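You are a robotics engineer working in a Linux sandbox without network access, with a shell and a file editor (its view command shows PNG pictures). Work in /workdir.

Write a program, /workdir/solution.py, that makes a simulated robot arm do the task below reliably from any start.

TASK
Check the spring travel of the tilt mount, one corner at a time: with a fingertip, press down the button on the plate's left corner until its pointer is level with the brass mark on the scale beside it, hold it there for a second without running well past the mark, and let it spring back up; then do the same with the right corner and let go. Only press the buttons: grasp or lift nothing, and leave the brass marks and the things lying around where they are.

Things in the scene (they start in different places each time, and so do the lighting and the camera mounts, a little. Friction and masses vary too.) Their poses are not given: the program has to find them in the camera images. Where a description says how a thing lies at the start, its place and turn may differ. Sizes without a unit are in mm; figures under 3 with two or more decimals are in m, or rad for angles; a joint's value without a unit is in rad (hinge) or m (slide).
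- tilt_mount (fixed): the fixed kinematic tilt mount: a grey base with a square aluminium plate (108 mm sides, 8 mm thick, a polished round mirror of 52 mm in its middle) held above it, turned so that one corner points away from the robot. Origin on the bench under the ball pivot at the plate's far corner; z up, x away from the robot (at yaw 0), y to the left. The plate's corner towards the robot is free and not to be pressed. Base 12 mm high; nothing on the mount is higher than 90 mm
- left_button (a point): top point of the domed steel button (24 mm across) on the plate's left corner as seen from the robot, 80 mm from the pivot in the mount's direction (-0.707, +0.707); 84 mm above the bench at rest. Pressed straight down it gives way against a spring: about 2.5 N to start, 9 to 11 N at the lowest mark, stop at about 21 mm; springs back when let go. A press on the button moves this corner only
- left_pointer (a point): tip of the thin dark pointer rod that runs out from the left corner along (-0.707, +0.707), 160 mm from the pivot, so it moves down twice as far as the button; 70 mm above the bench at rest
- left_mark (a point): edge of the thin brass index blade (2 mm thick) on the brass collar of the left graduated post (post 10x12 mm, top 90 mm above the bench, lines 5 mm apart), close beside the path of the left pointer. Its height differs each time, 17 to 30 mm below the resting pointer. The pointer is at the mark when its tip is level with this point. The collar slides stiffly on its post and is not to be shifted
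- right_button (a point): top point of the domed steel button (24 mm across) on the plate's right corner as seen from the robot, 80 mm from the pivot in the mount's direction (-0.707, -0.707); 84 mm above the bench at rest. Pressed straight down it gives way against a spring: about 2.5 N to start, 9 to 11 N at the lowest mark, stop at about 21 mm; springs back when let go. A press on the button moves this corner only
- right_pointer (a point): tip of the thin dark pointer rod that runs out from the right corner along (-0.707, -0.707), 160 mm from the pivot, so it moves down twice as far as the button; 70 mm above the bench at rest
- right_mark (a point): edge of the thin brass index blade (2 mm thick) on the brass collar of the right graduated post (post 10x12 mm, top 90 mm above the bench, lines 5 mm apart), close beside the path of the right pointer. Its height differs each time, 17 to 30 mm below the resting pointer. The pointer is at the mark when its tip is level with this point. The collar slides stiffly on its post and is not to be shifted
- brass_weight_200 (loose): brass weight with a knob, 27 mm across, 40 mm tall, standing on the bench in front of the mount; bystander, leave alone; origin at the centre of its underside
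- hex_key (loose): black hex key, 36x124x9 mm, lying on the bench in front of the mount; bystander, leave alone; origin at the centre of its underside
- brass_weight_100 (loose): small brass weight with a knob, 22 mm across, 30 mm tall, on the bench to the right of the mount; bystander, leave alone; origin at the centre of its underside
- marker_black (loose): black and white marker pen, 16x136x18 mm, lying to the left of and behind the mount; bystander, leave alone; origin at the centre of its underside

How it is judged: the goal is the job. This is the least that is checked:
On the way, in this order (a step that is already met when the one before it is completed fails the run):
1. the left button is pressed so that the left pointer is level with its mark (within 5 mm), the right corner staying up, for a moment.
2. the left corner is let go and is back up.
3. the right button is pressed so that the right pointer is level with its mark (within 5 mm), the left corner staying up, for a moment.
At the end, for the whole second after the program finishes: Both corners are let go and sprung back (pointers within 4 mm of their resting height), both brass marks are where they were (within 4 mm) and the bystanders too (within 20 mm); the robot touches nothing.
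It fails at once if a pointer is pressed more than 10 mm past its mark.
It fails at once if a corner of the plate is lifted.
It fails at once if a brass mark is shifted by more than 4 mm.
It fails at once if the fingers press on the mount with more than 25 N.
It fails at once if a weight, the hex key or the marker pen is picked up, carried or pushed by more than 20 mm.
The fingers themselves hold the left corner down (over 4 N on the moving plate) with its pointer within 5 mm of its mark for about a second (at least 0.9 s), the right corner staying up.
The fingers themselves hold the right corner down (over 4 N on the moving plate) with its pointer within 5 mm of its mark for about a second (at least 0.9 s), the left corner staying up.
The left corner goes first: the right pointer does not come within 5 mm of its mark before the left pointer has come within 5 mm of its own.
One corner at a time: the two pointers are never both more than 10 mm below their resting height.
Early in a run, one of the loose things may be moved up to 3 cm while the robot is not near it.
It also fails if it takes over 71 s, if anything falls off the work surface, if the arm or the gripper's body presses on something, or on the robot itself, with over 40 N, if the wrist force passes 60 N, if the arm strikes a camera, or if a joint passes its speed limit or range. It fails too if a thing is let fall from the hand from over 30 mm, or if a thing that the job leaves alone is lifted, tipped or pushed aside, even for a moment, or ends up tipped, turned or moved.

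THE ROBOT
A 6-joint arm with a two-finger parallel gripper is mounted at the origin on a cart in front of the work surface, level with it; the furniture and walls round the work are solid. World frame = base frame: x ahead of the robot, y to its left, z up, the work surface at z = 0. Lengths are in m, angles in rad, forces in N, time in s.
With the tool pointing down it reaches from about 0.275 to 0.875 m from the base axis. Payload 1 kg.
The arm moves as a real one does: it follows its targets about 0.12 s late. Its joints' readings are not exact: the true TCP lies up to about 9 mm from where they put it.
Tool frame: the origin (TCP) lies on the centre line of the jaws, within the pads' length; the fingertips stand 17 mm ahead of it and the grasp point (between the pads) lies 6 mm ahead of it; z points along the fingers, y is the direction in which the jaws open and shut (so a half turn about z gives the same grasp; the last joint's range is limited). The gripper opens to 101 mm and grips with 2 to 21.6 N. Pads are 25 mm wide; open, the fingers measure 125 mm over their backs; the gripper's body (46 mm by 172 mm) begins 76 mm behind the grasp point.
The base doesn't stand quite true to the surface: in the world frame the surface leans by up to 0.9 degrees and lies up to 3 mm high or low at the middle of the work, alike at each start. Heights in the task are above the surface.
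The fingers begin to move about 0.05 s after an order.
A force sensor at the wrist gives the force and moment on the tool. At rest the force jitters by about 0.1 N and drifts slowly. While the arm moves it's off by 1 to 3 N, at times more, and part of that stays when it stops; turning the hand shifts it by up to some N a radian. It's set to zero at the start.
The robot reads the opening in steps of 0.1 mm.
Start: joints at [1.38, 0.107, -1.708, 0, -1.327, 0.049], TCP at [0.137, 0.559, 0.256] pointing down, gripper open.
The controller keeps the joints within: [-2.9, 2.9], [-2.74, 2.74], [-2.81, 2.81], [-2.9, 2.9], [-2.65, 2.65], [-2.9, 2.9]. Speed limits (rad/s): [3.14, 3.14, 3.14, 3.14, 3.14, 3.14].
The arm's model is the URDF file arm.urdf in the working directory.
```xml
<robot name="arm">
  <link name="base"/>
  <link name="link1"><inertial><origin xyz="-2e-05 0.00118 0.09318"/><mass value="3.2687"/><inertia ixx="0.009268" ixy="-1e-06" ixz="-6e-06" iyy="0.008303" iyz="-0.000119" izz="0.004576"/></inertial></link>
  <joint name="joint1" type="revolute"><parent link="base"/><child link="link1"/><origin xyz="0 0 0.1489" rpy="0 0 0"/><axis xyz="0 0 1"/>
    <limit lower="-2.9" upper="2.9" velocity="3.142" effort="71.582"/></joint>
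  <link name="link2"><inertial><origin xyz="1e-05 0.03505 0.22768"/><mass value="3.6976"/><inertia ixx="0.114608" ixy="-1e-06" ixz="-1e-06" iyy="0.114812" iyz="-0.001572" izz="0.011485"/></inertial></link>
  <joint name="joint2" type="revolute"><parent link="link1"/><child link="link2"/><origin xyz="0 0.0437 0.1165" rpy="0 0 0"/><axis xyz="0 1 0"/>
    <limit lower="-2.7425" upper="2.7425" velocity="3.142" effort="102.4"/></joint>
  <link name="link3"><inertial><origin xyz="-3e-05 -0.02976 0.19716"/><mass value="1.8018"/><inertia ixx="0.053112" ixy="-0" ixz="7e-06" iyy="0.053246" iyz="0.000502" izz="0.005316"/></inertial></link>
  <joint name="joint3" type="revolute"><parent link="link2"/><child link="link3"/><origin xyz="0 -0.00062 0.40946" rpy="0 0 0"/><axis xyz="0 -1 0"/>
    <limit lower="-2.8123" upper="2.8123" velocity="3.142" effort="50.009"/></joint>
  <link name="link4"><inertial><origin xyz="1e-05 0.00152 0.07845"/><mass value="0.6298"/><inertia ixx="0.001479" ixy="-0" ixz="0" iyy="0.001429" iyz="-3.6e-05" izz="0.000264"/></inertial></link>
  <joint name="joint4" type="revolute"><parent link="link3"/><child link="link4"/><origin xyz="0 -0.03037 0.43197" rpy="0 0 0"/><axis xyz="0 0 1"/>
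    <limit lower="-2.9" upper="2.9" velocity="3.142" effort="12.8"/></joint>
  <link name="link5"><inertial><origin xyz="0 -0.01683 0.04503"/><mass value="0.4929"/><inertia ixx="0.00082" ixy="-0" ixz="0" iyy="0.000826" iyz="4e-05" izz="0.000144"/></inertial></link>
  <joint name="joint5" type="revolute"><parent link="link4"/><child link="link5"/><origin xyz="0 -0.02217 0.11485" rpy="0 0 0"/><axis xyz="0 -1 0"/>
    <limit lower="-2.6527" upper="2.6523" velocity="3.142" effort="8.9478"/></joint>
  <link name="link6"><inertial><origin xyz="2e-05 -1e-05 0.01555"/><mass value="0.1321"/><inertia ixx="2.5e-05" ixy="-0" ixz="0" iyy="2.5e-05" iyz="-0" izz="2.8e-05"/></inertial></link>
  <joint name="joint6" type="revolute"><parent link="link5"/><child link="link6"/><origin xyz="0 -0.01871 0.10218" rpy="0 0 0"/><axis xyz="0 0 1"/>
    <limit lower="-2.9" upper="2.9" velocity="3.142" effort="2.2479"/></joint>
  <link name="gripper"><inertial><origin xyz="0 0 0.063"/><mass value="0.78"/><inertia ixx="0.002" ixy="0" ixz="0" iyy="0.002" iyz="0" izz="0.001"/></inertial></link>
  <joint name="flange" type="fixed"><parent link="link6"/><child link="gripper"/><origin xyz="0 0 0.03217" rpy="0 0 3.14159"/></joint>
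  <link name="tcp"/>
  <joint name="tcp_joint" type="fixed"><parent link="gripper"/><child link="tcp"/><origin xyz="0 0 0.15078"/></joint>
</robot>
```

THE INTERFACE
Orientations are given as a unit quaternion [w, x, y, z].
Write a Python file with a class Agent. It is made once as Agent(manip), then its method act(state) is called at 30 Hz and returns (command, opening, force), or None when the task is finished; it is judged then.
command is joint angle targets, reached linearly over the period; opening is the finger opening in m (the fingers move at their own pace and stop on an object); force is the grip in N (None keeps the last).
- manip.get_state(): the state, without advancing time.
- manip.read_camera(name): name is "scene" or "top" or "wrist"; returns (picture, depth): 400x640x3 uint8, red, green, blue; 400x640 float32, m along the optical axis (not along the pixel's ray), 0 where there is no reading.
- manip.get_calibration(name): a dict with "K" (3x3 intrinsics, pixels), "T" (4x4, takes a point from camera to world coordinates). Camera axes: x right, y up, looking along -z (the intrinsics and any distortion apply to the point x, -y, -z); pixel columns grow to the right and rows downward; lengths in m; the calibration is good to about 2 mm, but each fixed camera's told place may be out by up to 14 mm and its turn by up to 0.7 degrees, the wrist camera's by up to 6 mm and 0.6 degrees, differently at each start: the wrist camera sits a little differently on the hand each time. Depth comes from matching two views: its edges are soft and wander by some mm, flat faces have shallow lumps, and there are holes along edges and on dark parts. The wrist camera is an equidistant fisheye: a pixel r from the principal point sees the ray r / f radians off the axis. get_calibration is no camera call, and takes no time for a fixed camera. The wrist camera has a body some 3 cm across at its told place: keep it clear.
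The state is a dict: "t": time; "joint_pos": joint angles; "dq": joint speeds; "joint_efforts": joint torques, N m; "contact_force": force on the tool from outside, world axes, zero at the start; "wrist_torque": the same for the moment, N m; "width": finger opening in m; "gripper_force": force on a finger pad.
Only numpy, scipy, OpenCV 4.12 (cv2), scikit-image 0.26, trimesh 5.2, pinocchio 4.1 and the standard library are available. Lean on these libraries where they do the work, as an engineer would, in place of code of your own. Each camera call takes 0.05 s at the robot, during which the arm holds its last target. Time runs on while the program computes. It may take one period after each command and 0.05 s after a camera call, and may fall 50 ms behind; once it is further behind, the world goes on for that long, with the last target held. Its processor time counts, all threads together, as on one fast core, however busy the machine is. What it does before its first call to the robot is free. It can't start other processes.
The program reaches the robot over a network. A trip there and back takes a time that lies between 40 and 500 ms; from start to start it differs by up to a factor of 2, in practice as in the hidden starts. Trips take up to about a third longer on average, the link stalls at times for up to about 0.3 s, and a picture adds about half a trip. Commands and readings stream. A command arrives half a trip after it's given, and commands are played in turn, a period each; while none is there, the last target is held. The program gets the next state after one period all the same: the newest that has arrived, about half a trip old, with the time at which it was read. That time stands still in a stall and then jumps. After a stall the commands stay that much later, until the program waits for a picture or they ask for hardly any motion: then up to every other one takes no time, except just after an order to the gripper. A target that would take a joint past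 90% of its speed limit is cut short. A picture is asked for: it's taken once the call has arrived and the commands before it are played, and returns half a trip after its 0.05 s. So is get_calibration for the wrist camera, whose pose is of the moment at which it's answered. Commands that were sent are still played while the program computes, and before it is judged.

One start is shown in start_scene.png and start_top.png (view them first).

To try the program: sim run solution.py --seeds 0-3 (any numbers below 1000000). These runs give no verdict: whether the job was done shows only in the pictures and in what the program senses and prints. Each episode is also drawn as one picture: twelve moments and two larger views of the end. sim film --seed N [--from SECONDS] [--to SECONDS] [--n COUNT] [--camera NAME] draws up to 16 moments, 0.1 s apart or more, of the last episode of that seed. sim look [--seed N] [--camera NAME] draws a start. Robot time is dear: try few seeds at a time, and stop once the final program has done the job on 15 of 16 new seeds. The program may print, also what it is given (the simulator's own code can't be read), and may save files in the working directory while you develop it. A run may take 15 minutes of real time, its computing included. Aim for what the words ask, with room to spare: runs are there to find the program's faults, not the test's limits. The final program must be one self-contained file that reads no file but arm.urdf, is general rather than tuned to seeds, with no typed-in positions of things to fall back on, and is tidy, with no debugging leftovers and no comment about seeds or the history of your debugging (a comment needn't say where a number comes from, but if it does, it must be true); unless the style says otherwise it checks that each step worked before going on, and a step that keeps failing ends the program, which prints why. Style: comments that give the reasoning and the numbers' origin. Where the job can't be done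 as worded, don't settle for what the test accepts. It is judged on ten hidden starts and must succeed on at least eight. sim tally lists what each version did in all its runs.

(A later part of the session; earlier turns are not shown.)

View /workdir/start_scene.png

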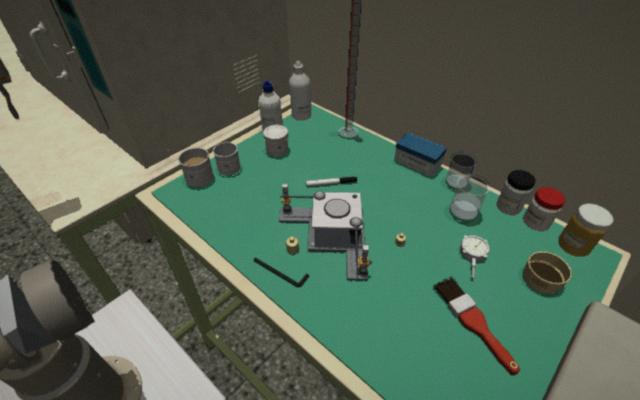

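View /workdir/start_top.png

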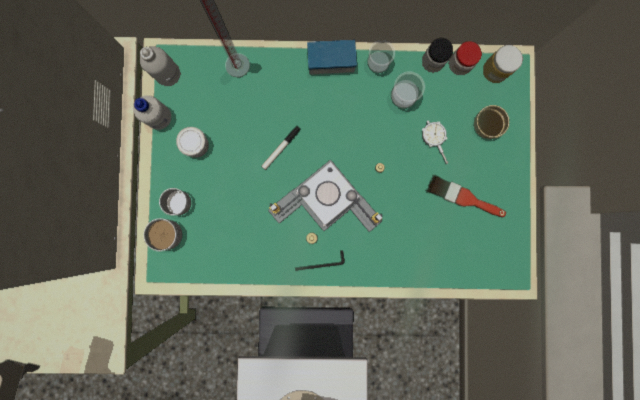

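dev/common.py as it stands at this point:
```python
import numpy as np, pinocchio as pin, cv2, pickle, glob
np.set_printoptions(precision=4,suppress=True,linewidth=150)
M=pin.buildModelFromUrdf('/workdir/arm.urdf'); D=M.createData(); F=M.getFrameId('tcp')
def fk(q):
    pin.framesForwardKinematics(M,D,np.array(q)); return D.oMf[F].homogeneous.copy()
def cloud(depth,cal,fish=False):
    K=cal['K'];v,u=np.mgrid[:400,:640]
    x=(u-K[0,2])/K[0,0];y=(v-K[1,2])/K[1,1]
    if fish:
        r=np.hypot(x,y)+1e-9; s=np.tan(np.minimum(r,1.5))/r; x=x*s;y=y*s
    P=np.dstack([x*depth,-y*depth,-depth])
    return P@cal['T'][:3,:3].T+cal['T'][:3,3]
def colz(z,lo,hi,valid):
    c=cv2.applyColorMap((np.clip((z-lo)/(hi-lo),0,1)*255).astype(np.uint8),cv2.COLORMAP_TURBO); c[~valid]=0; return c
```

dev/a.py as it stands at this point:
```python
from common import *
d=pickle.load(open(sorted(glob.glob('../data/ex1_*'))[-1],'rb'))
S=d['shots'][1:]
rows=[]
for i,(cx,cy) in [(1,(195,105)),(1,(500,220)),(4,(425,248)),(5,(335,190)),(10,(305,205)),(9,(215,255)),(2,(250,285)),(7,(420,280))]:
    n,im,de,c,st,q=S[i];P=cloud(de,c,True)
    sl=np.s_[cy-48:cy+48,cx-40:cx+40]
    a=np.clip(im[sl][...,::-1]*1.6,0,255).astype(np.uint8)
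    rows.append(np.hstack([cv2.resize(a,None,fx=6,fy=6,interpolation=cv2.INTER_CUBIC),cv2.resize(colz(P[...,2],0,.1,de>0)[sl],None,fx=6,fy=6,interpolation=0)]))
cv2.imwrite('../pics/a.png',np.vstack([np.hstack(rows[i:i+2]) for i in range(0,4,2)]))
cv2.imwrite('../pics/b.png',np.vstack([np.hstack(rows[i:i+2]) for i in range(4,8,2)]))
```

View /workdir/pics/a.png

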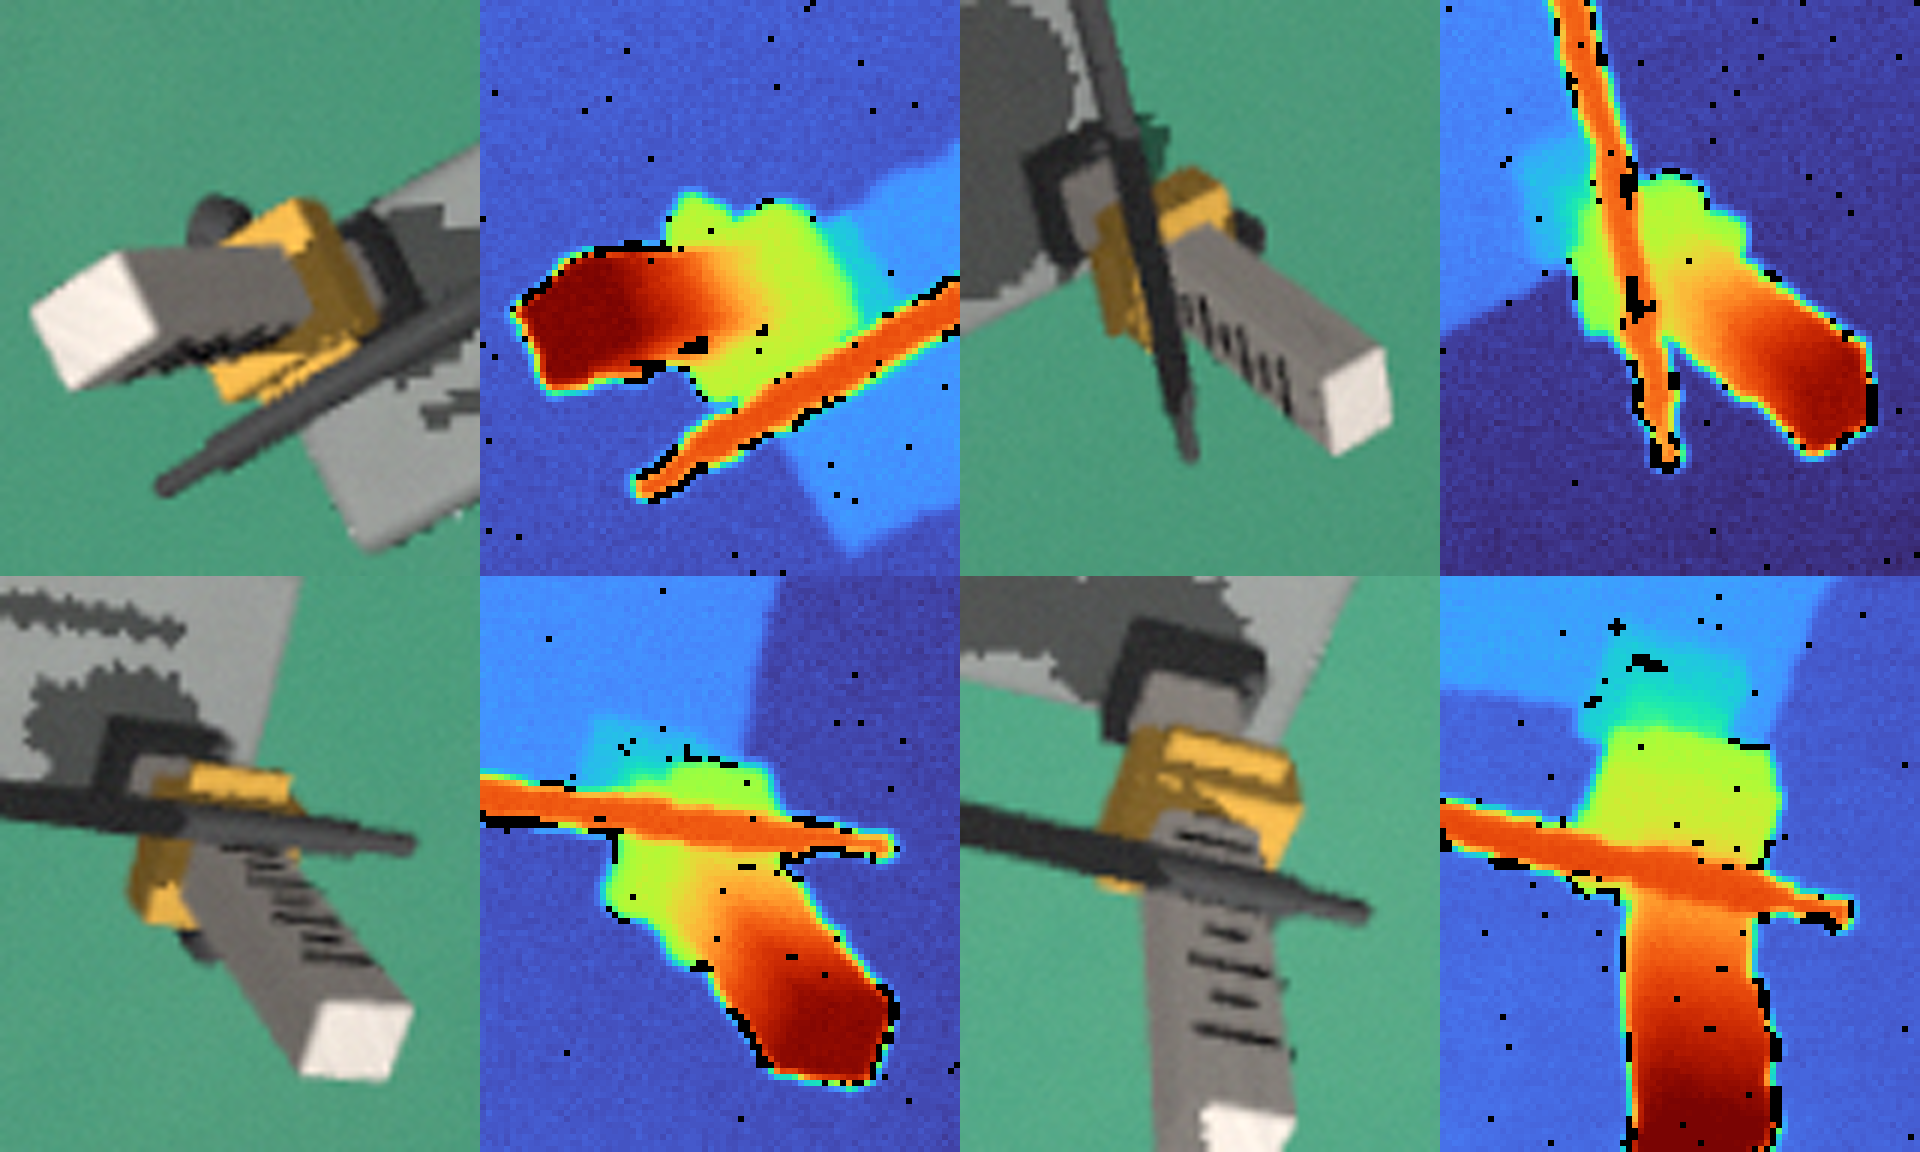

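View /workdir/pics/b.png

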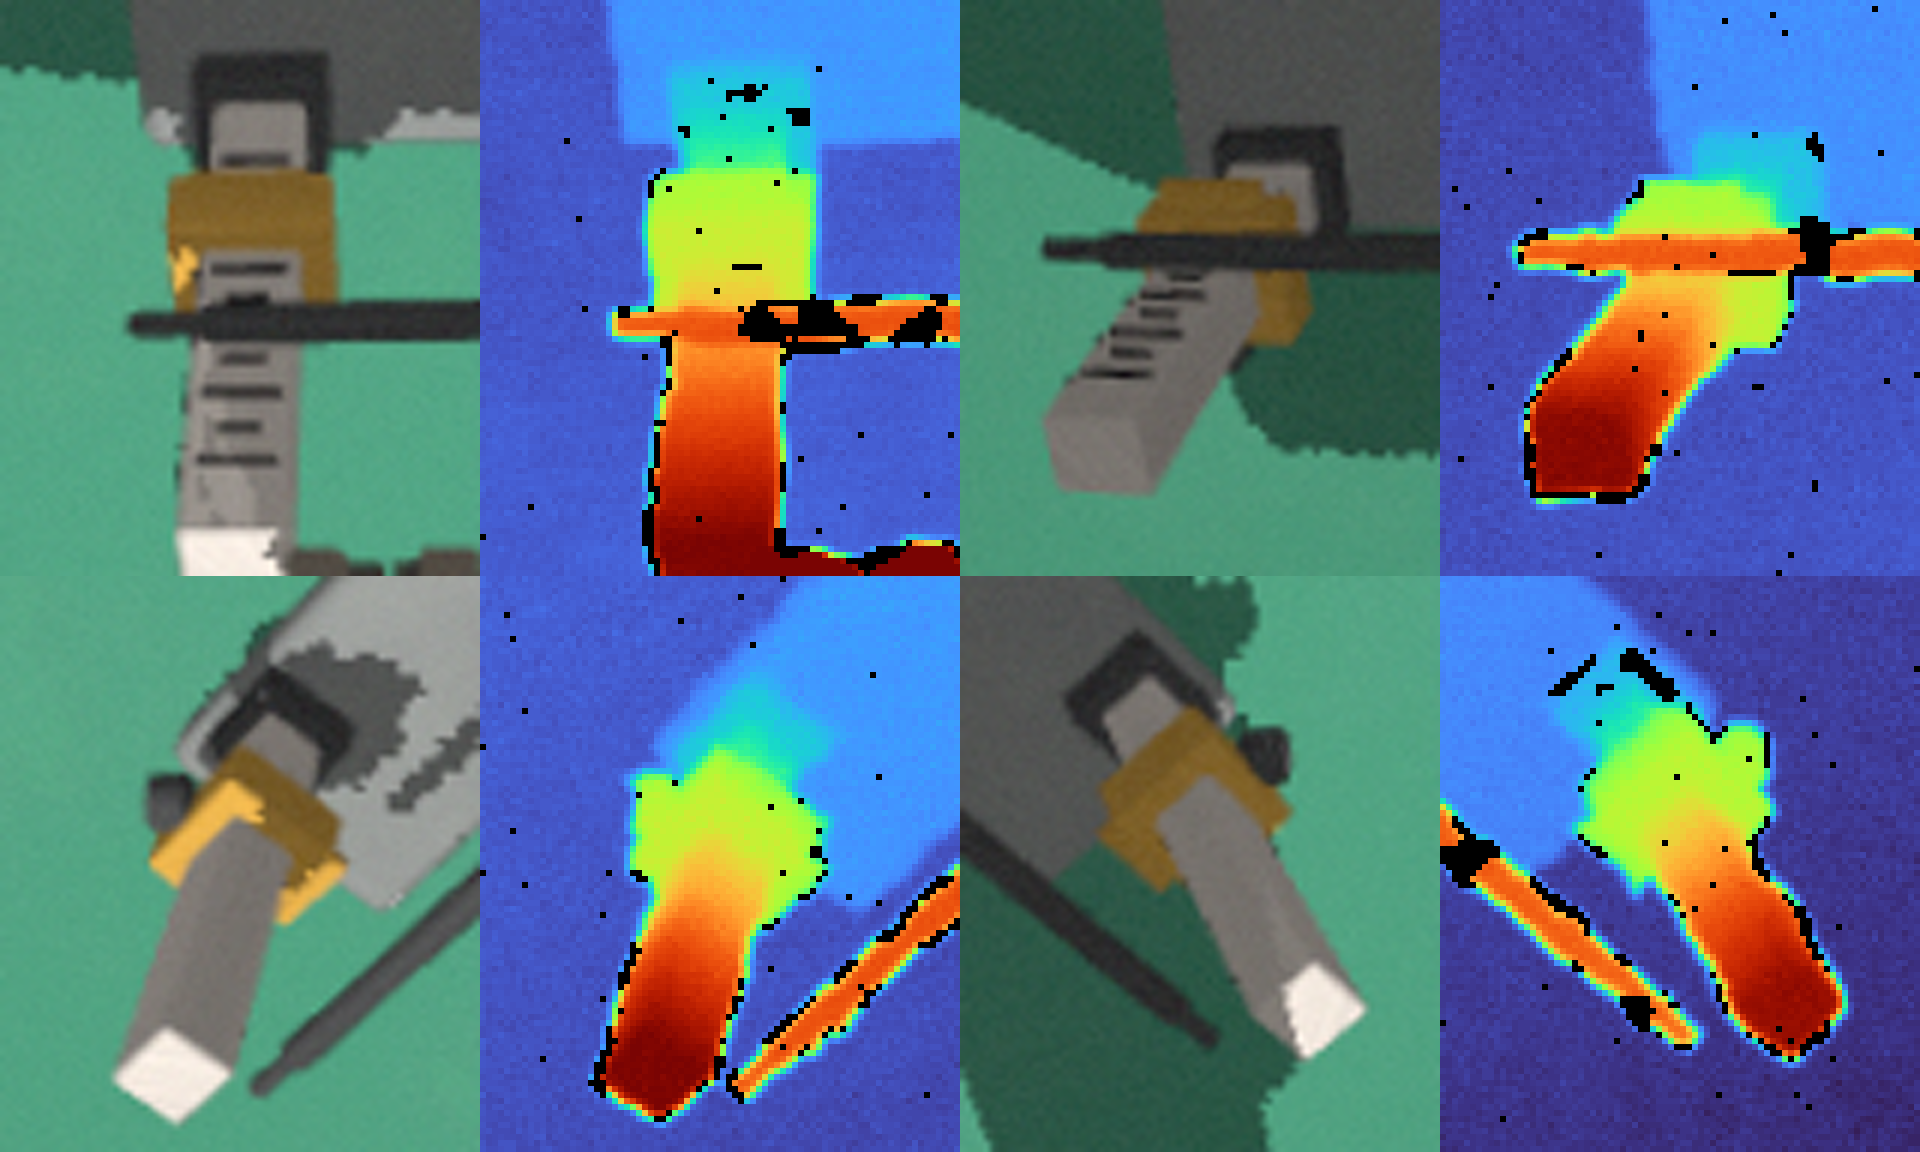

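```bash
cd /workdir/dev; cat > geo.py <<'E'
from common import *
from scipy import ndimage as ndi
from scipy.optimize import least_squares
def plane(p,it=5):
    k=np.ones(len(p),bool)
    for i in range(it):
        c=np.linalg.lstsq(np.c_[p[k,:2],np.ones(k.sum())],p[k,2],rcond=None)[0]
        r=p[:,2]-p[:,:2]@c[:2]-c[2];s=1.48*np.median(abs(r[k]));k=abs(r)<2.5*s
    return c,s
def pose(im,de,c,O,yaw):
    P=cloud(de,c,True);ok=de>0
    a=yaw+.75*np.pi
    T=np.eye(4);T[:3,:3]=[[np.cos(a),-np.sin(a),0],[np.sin(a),np.cos(a),0],[0,0,1]];T[:3,3]=O
    Q=(P-T[:3,3])@T[:3,:3]
    f=im.astype(float);g=(f[...,1]>1.3*f[...,0])&ok&(abs(Q[...,2])<.025)&(np.hypot(Q[...,0]-.06,Q[...,1]-.06)<.2)
    g=ndi.binary_erosion(g,iterations=2)
    co,s=plane(Q[g]);n=np.array([-co[0],-co[1],1]);n/=np.linalg.norm(n)
    L=np.eye(4);x=np.array([1,0,co[0]]);x/=np.linalg.norm(x);L[:3,:3]=np.c_[x,np.cross(n,x),n];L[2,3]=co[2]
    T=T@L;Q=(P-T[:3,3])@T[:3,:3]
    m=ok&(abs(Q[...,2]-.074)<.003)&(abs(Q[...,0]-.04)<.08)&(abs(Q[...,1]-.04)<.08)
    m2=ndi.binary_opening(m,iterations=6)
    cp,sp=plane(Q[m2]-[.04,.04,0])
    (cx,cy),wh,an=cv2.minAreaRect(Q[m2][:,:2].astype(np.float32));an=np.radians((an+45)%90-45)
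    L=np.eye(4);L[:2,:2]=[[np.cos(an),-np.sin(an)],[np.sin(an),np.cos(an)]];L[:2,3]=np.array([cx,cy])-L[:2,:2]@[.04,.04]
    T=T@L
    print('bench',co,'%.5f'%s,'plate',cp,'%.5f'%sp,np.array(wh),T[:3,3],np.degrees(an))
    return T,(P-T[:3,3])@T[:3,:3]
def proj(X,Tcm,K):
    p=X@Tcm[:3,:3].T+Tcm[:3,3];r=np.hypot(p[...,0],p[...,1]);th=np.arctan2(r,-p[...,2])/r
    return np.stack([K[0,2]+K[0,0]*p[...,0]*th,K[1,2]-K[1,1]*p[...,1]*th],-1)
if __name__=='__main__':
    d=pickle.load(open(sorted(glob.glob('../data/ex1_*'))[-1],'rb'))
    O,yaw=d['shots'][0][4];out=[]
    for n,im,de,c,st,q in d['shots'][1:]:
        T,Q=pose(im,de,c,O,yaw)
        g=np.mgrid[-.04:.18:.0005,-.04:.18:.0005];X=np.dstack([g[0],g[1],g[0]*0+.074])
        uv=proj(X,np.linalg.inv(c['T'])@T,c['K']).astype(np.float32)
        a=cv2.remap(im[...,::-1].copy(),uv[...,0],uv[...,1],1)
        cv2.rectangle(a,(52,52),(268,268),(0,0,255));cv2.circle(a,(160,160),52,(0,0,255))
        for p in((80,80),(240,80),(80,240),(80,400),(400,80)):cv2.drawMarker(a,p,(0,255,255),0,8)
        out.append(a)
    cv2.imwrite('../pics/a.png',np.vstack([np.hstack(out[i:i+4]) for i in range(0,12,4)]))
E
python3 geo.py
```

View /workdir/pics/a.png

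```text
bench [-0.004  -0.0236  0.0108] 0.00072 plate [ 0.0003 -0.0001  0.0742] 0.00066 [0.1077 0.1075] [ 0.6541 -0.0805  0.0106] 1.9150238037109375
bench [-0.003  -0.0226  0.01  ] 0.00068 plate [0.0004 0.0003 0.0742] 0.00067 [0.1073 0.1075] [ 0.6539 -0.08    0.0098] 2.2333552837371826
bench [-0.005  -0.0273  0.0106] 0.00068 plate [0.0005 0.0003 0.0741] 0.00062 [0.1068 0.109 ] [ 0.6551 -0.0785  0.0104] 2.0214385986328125
bench [-0.0168 -0.0288  0.0111] 0.00068 plate [0.0008 0.0006 0.0742] 0.00066 [0.1068 0.1071] [ 0.6594 -0.075   0.011 ] 2.326653480529785
bench [-0.0197 -0.0246  0.0112] 0.00069 plate [0.0005 0.0003 0.0742] 0.00067 [0.1076 0.1082] [ 0.6618 -0.0758  0.0113] 2.3189921379089355
bench [-0.0186 -0.0243  0.0135] 0.00068 plate [0.0004 0.0004 0.0741] 0.00069 [0.1117 0.1072] [ 0.6614 -0.0736  0.0135] 4.471219539642334
bench [-0.0042 -0.0277  0.0105] 0.00069 plate [-0.0001  0.0011  0.0742] 0.00068 [0.1073 0.1083] [ 0.6547 -0.078   0.0103] 1.9046303033828738
bench [-0.0058 -0.0252  0.0109] 0.00068 plate [0.0013 0.0007 0.0742] 0.00061 [0.1084 0.1071] [ 0.6541 -0.0791  0.0107] 1.9862023591995237
bench [-0.0078 -0.0137  0.0101] 0.00068 plate [0.0002 0.0005 0.0741] 0.00065 [0.1074 0.1067] [ 0.6575 -0.0841  0.0101] 2.2019619941711426
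bench [-0.0143 -0.0122  0.01  ] 0.00068 plate [0.0003 0.0008 0.0742] 0.00064 [0.1078 0.1072] [ 0.6611 -0.0842  0.0101] 2.0740420818328857
bench [-0.0123 -0.0135  0.0115] 0.00070 plate [-0.0006 -0.0005  0.0741] 0.00060 [0.1105 0.1091] [ 0.6611 -0.0812  0.0115] 2.7613582611083984
bench [-0.0063 -0.0256  0.012 ] 0.00070 plate [-0.0004  0.0003  0.0741] 0.00068 [0.1069 0.1072] [ 0.6545 -0.0801  0.0119] 1.3089323043823242
```

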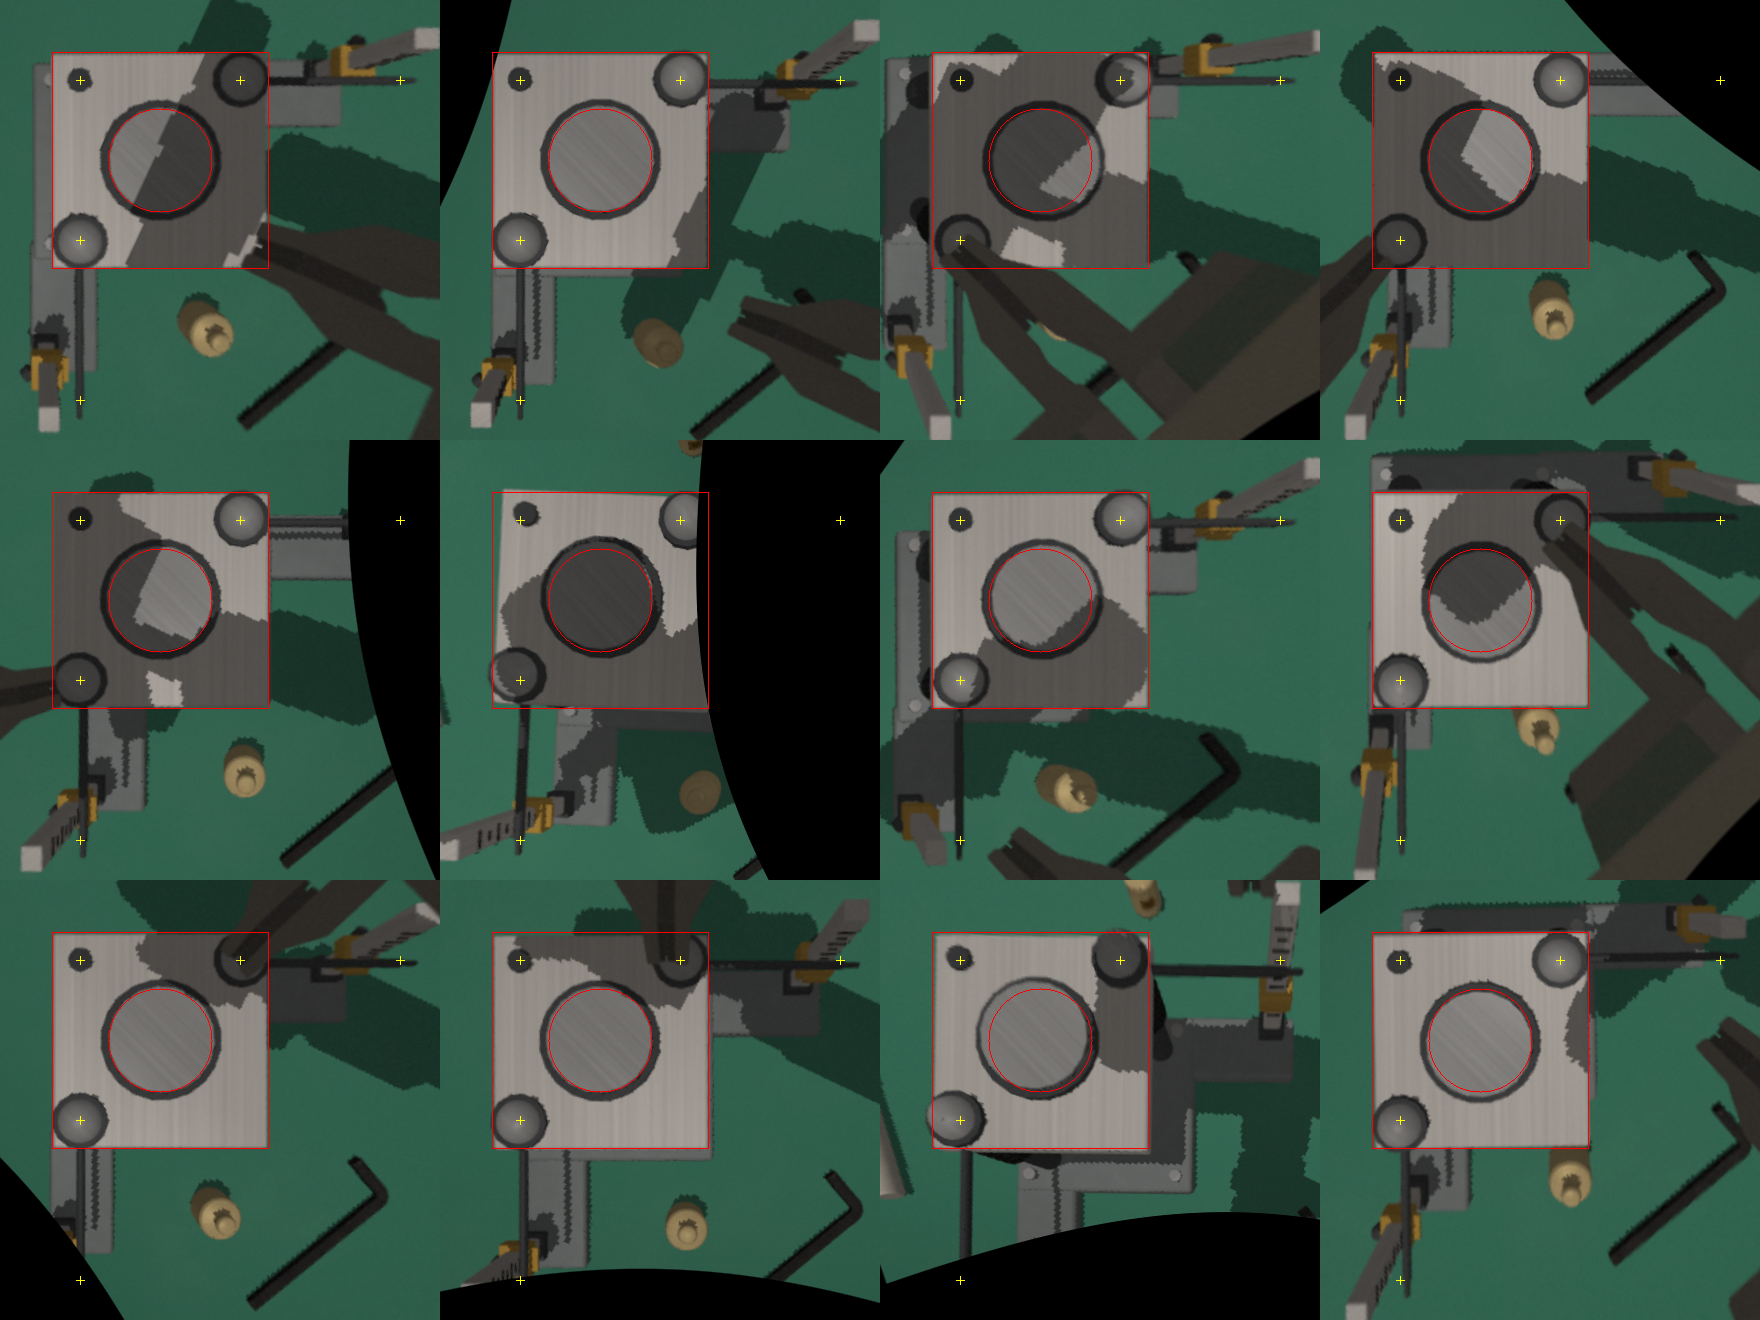

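```bash
cd /workdir/dev; cat > a.py <<'E'
from geo import *
d=pickle.load(open(sorted(glob.glob('../data/ex1_*'))[-1],'rb'))
O,yaw=d['shots'][0][4]
def scat(p,col,i,j,ri,rj,s=14):
    W=int((ri[1]-ri[0])*s);H=int((rj[1]-rj[0])*s);a=np.full((H,W,3),255,np.uint8)
    for x in range(ri[0],ri[1],5):cv2.line(a,(int((x-ri[0])*s),0),(int((x-ri[0])*s),H),(200,200,200));cv2.putText(a,str(x),(int((x-ri[0])*s),H-3),0,.4,(0,0,255))
    for x in range(rj[0],rj[1],5):cv2.line(a,(0,H-int((x-rj[0])*s)),(W,H-int((x-rj[0])*s)),(200,200,200));cv2.putText(a,str(x),(0,H-int((x-rj[0])*s)),0,.4,(0,0,255))
    for q,c in zip(p,col):cv2.circle(a,(int((q[i]-ri[0])*s),H-int((q[j]-rj[0])*s)),1,tuple(int(x) for x in c[::-1]),-1)
    return a
A={0:[],1:[]};Fp=[]
for k,(n,im,de,c,st,q) in enumerate(d['shots'][1:]):
    T,Q=pose(im,de,c,O,yaw);Q=Q*1e3
    Ti=np.linalg.inv(fk(st['joint_pos']));Pt=(cloud(de,c,True)@Ti[:3,:3].T+Ti[:3,3])*1e3
    m=(de>0)&(abs(Pt[...,0])<30)&(abs(Pt[...,1])<30)&(Pt[...,2]<25)&(Pt[...,2]>-30)
    Fp.append(np.c_[Pt[m],im[m]])
    if k in(5,10):continue
    for s in(0,1):
        R=Q if s==0 else Q[...,[1,0,2]]
        m=(de>0)&(abs(R[...,0]-155)<25)&(abs(R[...,1]+10)<25)&(R[...,2]>25)
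        A[s].append(np.c_[R[m],im[m]])
rows=[]
for s in (0,1):
    p=np.vstack(A[s]);b=(p[:,3]>1.8*p[:,5])
    h,e=np.histogram(p[b,2],np.arange(35,60,.5));print(list(zip(e.tolist(),h.tolist())))
    rows.append(np.hstack([scat(p,p[:,3:],0,2,(135,180),(30,95),10),scat(p,p[:,3:],1,2,(-35,10),(30,95),10),scat(p[p[:,2]<60],p[p[:,2]<60,3:],0,1,(135,180),(-45,20),10),scat(p[p[:,2]>60],p[p[:,2]>60,3:],0,1,(135,180),(-45,20),10)]))
cv2.imwrite('../pics/a.png',np.vstack(rows))
p=np.vstack(Fp[:2]+Fp[-1:])
im,de=d['shots'][2][1:3];sl=np.s_[230:330,290:370]
cv2.imwrite('../pics/b.png',np.hstack([scat(p,p[:,3:],0,2,(-25,25),(-30,30),10),scat(p,p[:,3:],1,2,(-25,25),(-30,30),10),cv2.resize(np.clip(im[sl][...,::-1]*2.5,0,255).astype(np.uint8),None,fx=6,fy=6),cv2.resize(colz(de,.1,.18,de>0)[sl],None,fx=6,fy=6,interpolation=0)]))
E
python3 a.py | tail -2
```

View /workdir/pics/a.png

View /workdir/pics/b.png

```text
[(35.0, 21), (35.5, 22), (36.0, 22), (36.5, 33), (37.0, 30), (37.5, 46), (38.0, 43), (38.5, 32), (39.0, 45), (39.5, 70), (40.0, 72), (40.5, 112), (41.0, 110), (41.5, 116), (42.0, 92), (42.5, 102), (43.0, 106), (43.5, 122), (44.0, 181), (44.5, 253), (45.0, 294), (45.5, 267), (46.0, 138), (46.5, 82), (47.0, 41), (47.5, 24), (48.0, 25), (48.5, 16), (49.0, 16), (49.5, 7), (50.0, 14), (50.5, 9), (51.0, 10), (51.5, 12), (52.0, 9), (52.5, 5), (53.0, 8), (53.5, 6), (54.0, 5), (54.5, 3), (55.0, 4), (55.5, 5), (56.0, 7), (56.5, 3), (57.0, 8), (57.5, 5), (58.0, 9), (58.5, 3), (59.0, 1)]
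[(35.0, 8), (35.5, 20), (36.0, 17), (36.5, 17), (37.0, 26), (37.5, 22), (38.0, 23), (38.5, 22), (39.0, 26), (39.5, 36), (40.0, 45), (40.5, 54), (41.0, 47), (41.5, 76), (42.0, 87), (42.5, 101), (43.0, 95), (43.5, 62), (44.0, 75), (44.5, 84), (45.0, 108), (45.5, 159), (46.0, 218), (46.5, 228), (47.0, 155), (47.5, 65), (48.0, 22), (48.5, 18), (49.0, 10), (49.5, 15), (50.0, 17), (50.5, 17), (51.0, 14), (51.5, 8), (52.0, 10), (52.5, 8), (53.0, 2), (53.5, 5), (54.0, 8), (54.5, 8), (55.0, 2), (55.5, 1), (56.0, 2), (56.5, 5), (57.0, 2), (57.5, 6), (58.0, 1), (58.5, 1), (59.0, 1)]
```

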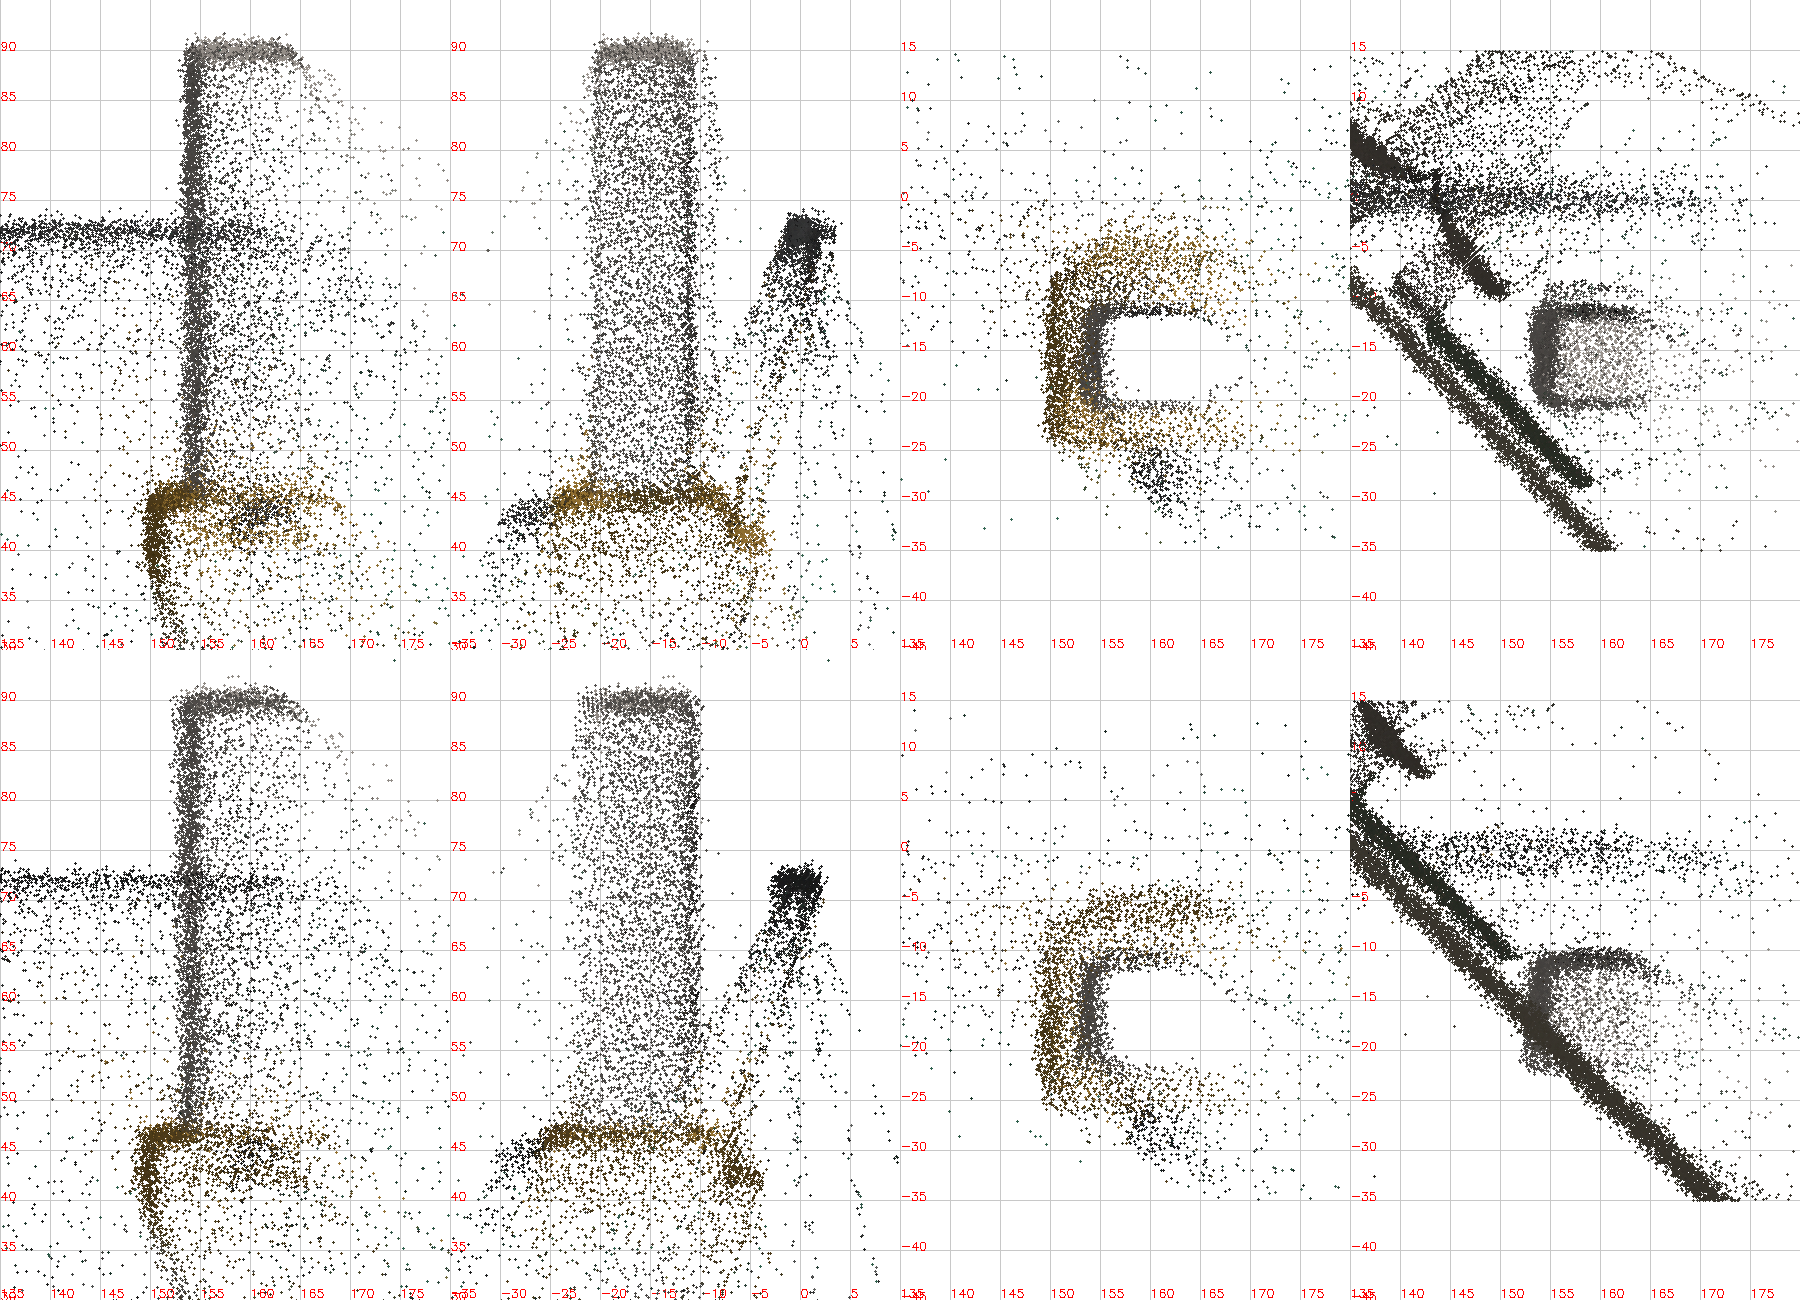

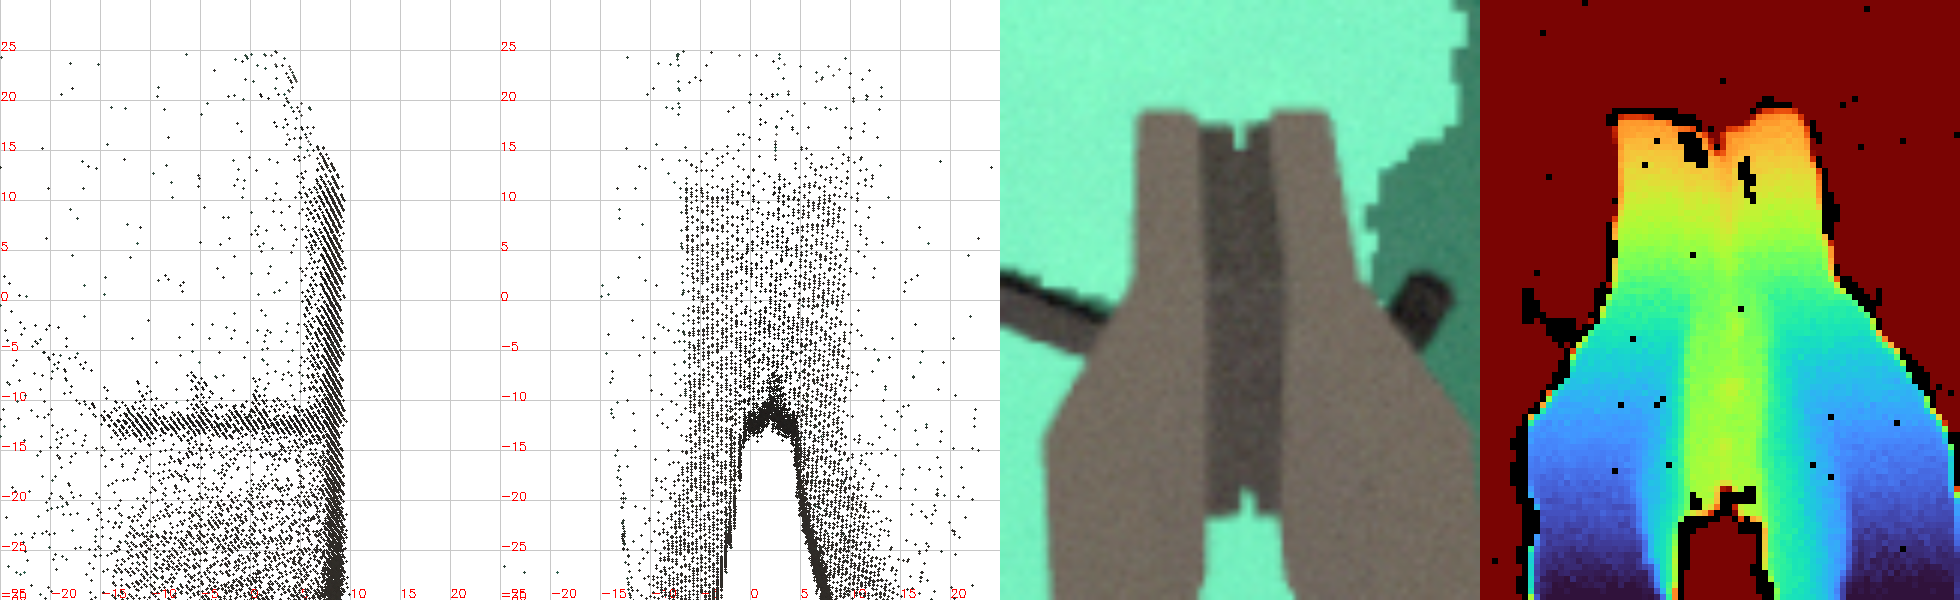

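```bash
cd /workdir/dev; cat > a.py <<'E'
from geo import *
d=pickle.load(open(sorted(glob.glob('../data/ex1_*'))[-1],'rb'))
for n,im,de,c,st,q in d['shots'][1:]:
    print(n,st['t'],(fk(st['joint_pos'])-fk(q))[:3,3]*1e3,st['dq'],st['contact_force'],st['width'],(np.linalg.inv(fk(st['joint_pos']))@c['T'])[:3,3])
t0=d['shots'][3][4]['t']
for st,q in d['log']:
    if t0-1.1<st['t']<t0+.1: print(st['t'],(fk(st['joint_pos'])-fk(q))[:3,3]*1e3,abs(st['dq']).max(),st['contact_force'])
E
python3 a.py
```

```text
over 5.2667 [0.2916 0.1062 0.5326] [ 0.0005 -0.0006  0.0007  0.0001  0.0015 -0.    ] [ 2.6436 -3.0791 -0.176 ] 0.000505 [ 0.0806 -0.0033 -0.1308]
front 6.4667 [ 0.2598 -0.0479  0.2997] [ 0.0014  0.0024 -0.0001 -0.0017 -0.0017  0.0002] [ 2.4771 -2.8533 -0.0665] 0.000505 [ 0.0806 -0.0033 -0.1309]
hover0 7.6833 [-0.1903 -0.0214 -0.0222] [-0.0008  0.0001  0.002   0.0015 -0.0016 -0.0001] [ 2.3833 -4.0586 -0.2026] 0.000505 [ 0.0806 -0.0033 -0.1309]
hover90 9.7167 [-0.0017 -0.0119  0.1436] [-0.0008  0.0012  0.0001  0.0016  0.0002 -0.0004] [-1.8132 -6.1539 -0.1354] 0.000505 [ 0.0806 -0.0033 -0.1309]
hover135 10.9083 [ 0.0938 -0.0072  0.2118] [ 0.0003  0.0019 -0.0021  0.0021  0.0004  0.0004] [-3.1573 -4.8802 -0.1299] 0.000505 [ 0.0806 -0.0033 -0.1309]
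tilt 12.1417 [ 0.1407 -0.0173  0.1465] [-0.0003  0.0018 -0.0005  0.0022  0.0008 -0.0034] [-2.4905 -5.0952 -1.6192] 0.000505 [ 0.0806 -0.0033 -0.1309]
x 14.2167 [-0.0166  0.0273 -0.1882] [-0.0003 -0.0009 -0.0008  0.0004 -0.0007 -0.0014] [ 2.357  -4.0353 -0.1651] 0.000505 [ 0.0806 -0.0033 -0.1309]
hover0 15.4167 [0.4547 0.7385 0.4325] [-0.0018 -0.0009  0.0055 -0.0017  0.0035  0.0002] [ 2.0838 -4.2836 -0.0479] 0.000505 [ 0.0806 -0.0033 -0.1308]
hover90 17.4583 [0.0539 0.0026 0.0557] [-0.0013 -0.0015 -0.0005  0.0012  0.0012  0.001 ] [ 0.3926  0.0087 -0.1087] 0.000505 [ 0.0806 -0.0033 -0.1309]
hover135 18.8 [0.0233 0.0089 0.0223] [-0.0002  0.0009  0.0013  0.0004 -0.0005  0.0005] [-2.0823 -0.2705 -0.2524] 0.000505 [ 0.0806 -0.0033 -0.1309]
tilt 20.175 [ 0.096  -0.1049  0.1178] [ 0.001   0.0002 -0.0025 -0.0004  0.0006 -0.0014] [-1.7413 -0.4393 -1.2161] 0.000505 [ 0.0806 -0.0033 -0.1309]
x 22.575 [-0.0347 -0.014  -0.0699] [ 0.0014 -0.0013 -0.0019 -0.0019 -0.0004  0.    ] [ 2.2592 -3.8532 -0.1065] 0.000505 [ 0.0806 -0.0033 -0.1309]
6.5917 [-20.5905  -2.4648  -0.9395] 0.02988599882283708 [ 2.5439 -2.8062 -0.1782]
6.625 [-31.5102  -3.8004  -1.2964] 0.10146201400487745 [ 2.2007 -2.9395  0.0906]
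6.65 [-43.8695  -5.3     -1.4259] 0.18769496549140482 [ 2.0131 -3.151  -0.2014]
6.6917 [-55.4354  -6.6241  -1.4688] 0.40861232736190584 [ 1.5753 -3.0195  0.1035]
6.725 [-64.4994  -7.8931  -0.887 ] 0.6172552186398657 [ 0.989  -3.3474  0.0663]
6.75 [-72.0126  -9.1097   0.2348] 0.7719273507397121 [ 0.6163 -3.5658 -0.2588]
6.7917 [-71.8269  -9.508    1.8318] 1.0137015730170578 [ 0.6823 -3.9626 -0.574 ]
6.8333 [-66.2096  -9.2003   3.4354] 1.1888742018178269 [ 2.0012 -4.2137  0.738 ]
6.8583 [-62.6987  -9.0083   4.4181] 1.143150214618577 [ 2.7296 -3.9635  1.5515]
6.9 [-50.356   -7.7057   4.4553] 1.0910683758202075 [ 3.375  -3.537   1.8338]
6.9333 [-41.3773  -6.5487   3.8119] 1.0872203639499063 [ 3.4409 -3.4813  1.0415]
6.9583 [-34.7823  -5.527    2.9395] 1.0554269353597012 [ 2.1163 -4.0903  0.6477]
6.9917 [-25.6837  -4.0606   1.3636] 0.939287610540675 [ 2.9091 -4.0361  0.6499]
7.025 [-16.7171  -2.7001  -0.4319] 0.7695888507861853 [ 4.2535 -4.1257 -0.0166]
7.0583 [-10.0537  -1.6934  -2.0698] 0.5738796366755956 [ 4.3195 -3.7772 -0.0069]
7.0917 [-6.2288 -1.0337 -3.3634] 0.38877378589035094 [ 3.4699 -3.4695 -0.074 ]
7.125 [-4.202  -0.6235 -4.1972] 0.2451579428292962 [ 2.8212 -3.7554  0.0515]
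7.1583 [-3.0334 -0.3307 -4.5703] 0.14840429228149307 [ 3.0496 -3.4639  0.1364]
7.2 [-2.3639 -0.1513 -4.3643] 0.0790630966201737 [ 2.5018 -3.8429 -0.5327]
7.225 [-2.1681 -0.1156 -3.9238] 0.051519353481965804 [ 2.3671 -3.8822 -0.4653]
7.25 [-1.9107 -0.0978 -3.356 ] 0.036174728645178476 [ 2.1054 -3.9372 -0.6326]
7.2917 [-1.184  -0.0683 -2.4114] 0.024523308006643027 [ 2.1908 -4.0357 -0.2617]
7.325 [-0.7426 -0.063  -1.8945] 0.012213798232943798 [ 2.9504 -4.0435 -0.0595]
7.3583 [-0.7673 -0.0613 -1.5629] 0.013997064990682005 [ 2.4901 -4.2343 -0.1166]
7.3917 [-0.8567 -0.0534 -1.343 ] 0.009847211614395212 [ 2.2115 -4.1503  0.0299]
7.425 [-0.8343 -0.0488 -1.1854] 0.006725741229281706 [ 2.1502 -4.0799 -0.3833]
7.4583 [-0.7397 -0.0277 -1.0218] 0.004728195805034749 [ 2.3173 -4.0242 -0.2312]
7.4917 [-0.6626 -0.0293 -0.8044] 0.009524693404724522 [ 2.3662 -4.0743 -0.1308]
7.725 [-0.1795 -0.0151 -0.0139] 0.0025016570695740583 [ 2.3721 -4.0815 -0.2775]
7.7583 [-0.1528 -0.0248  0.0017] 0.003494625073346061 [ 2.5177 -3.9108 -0.3424]
```

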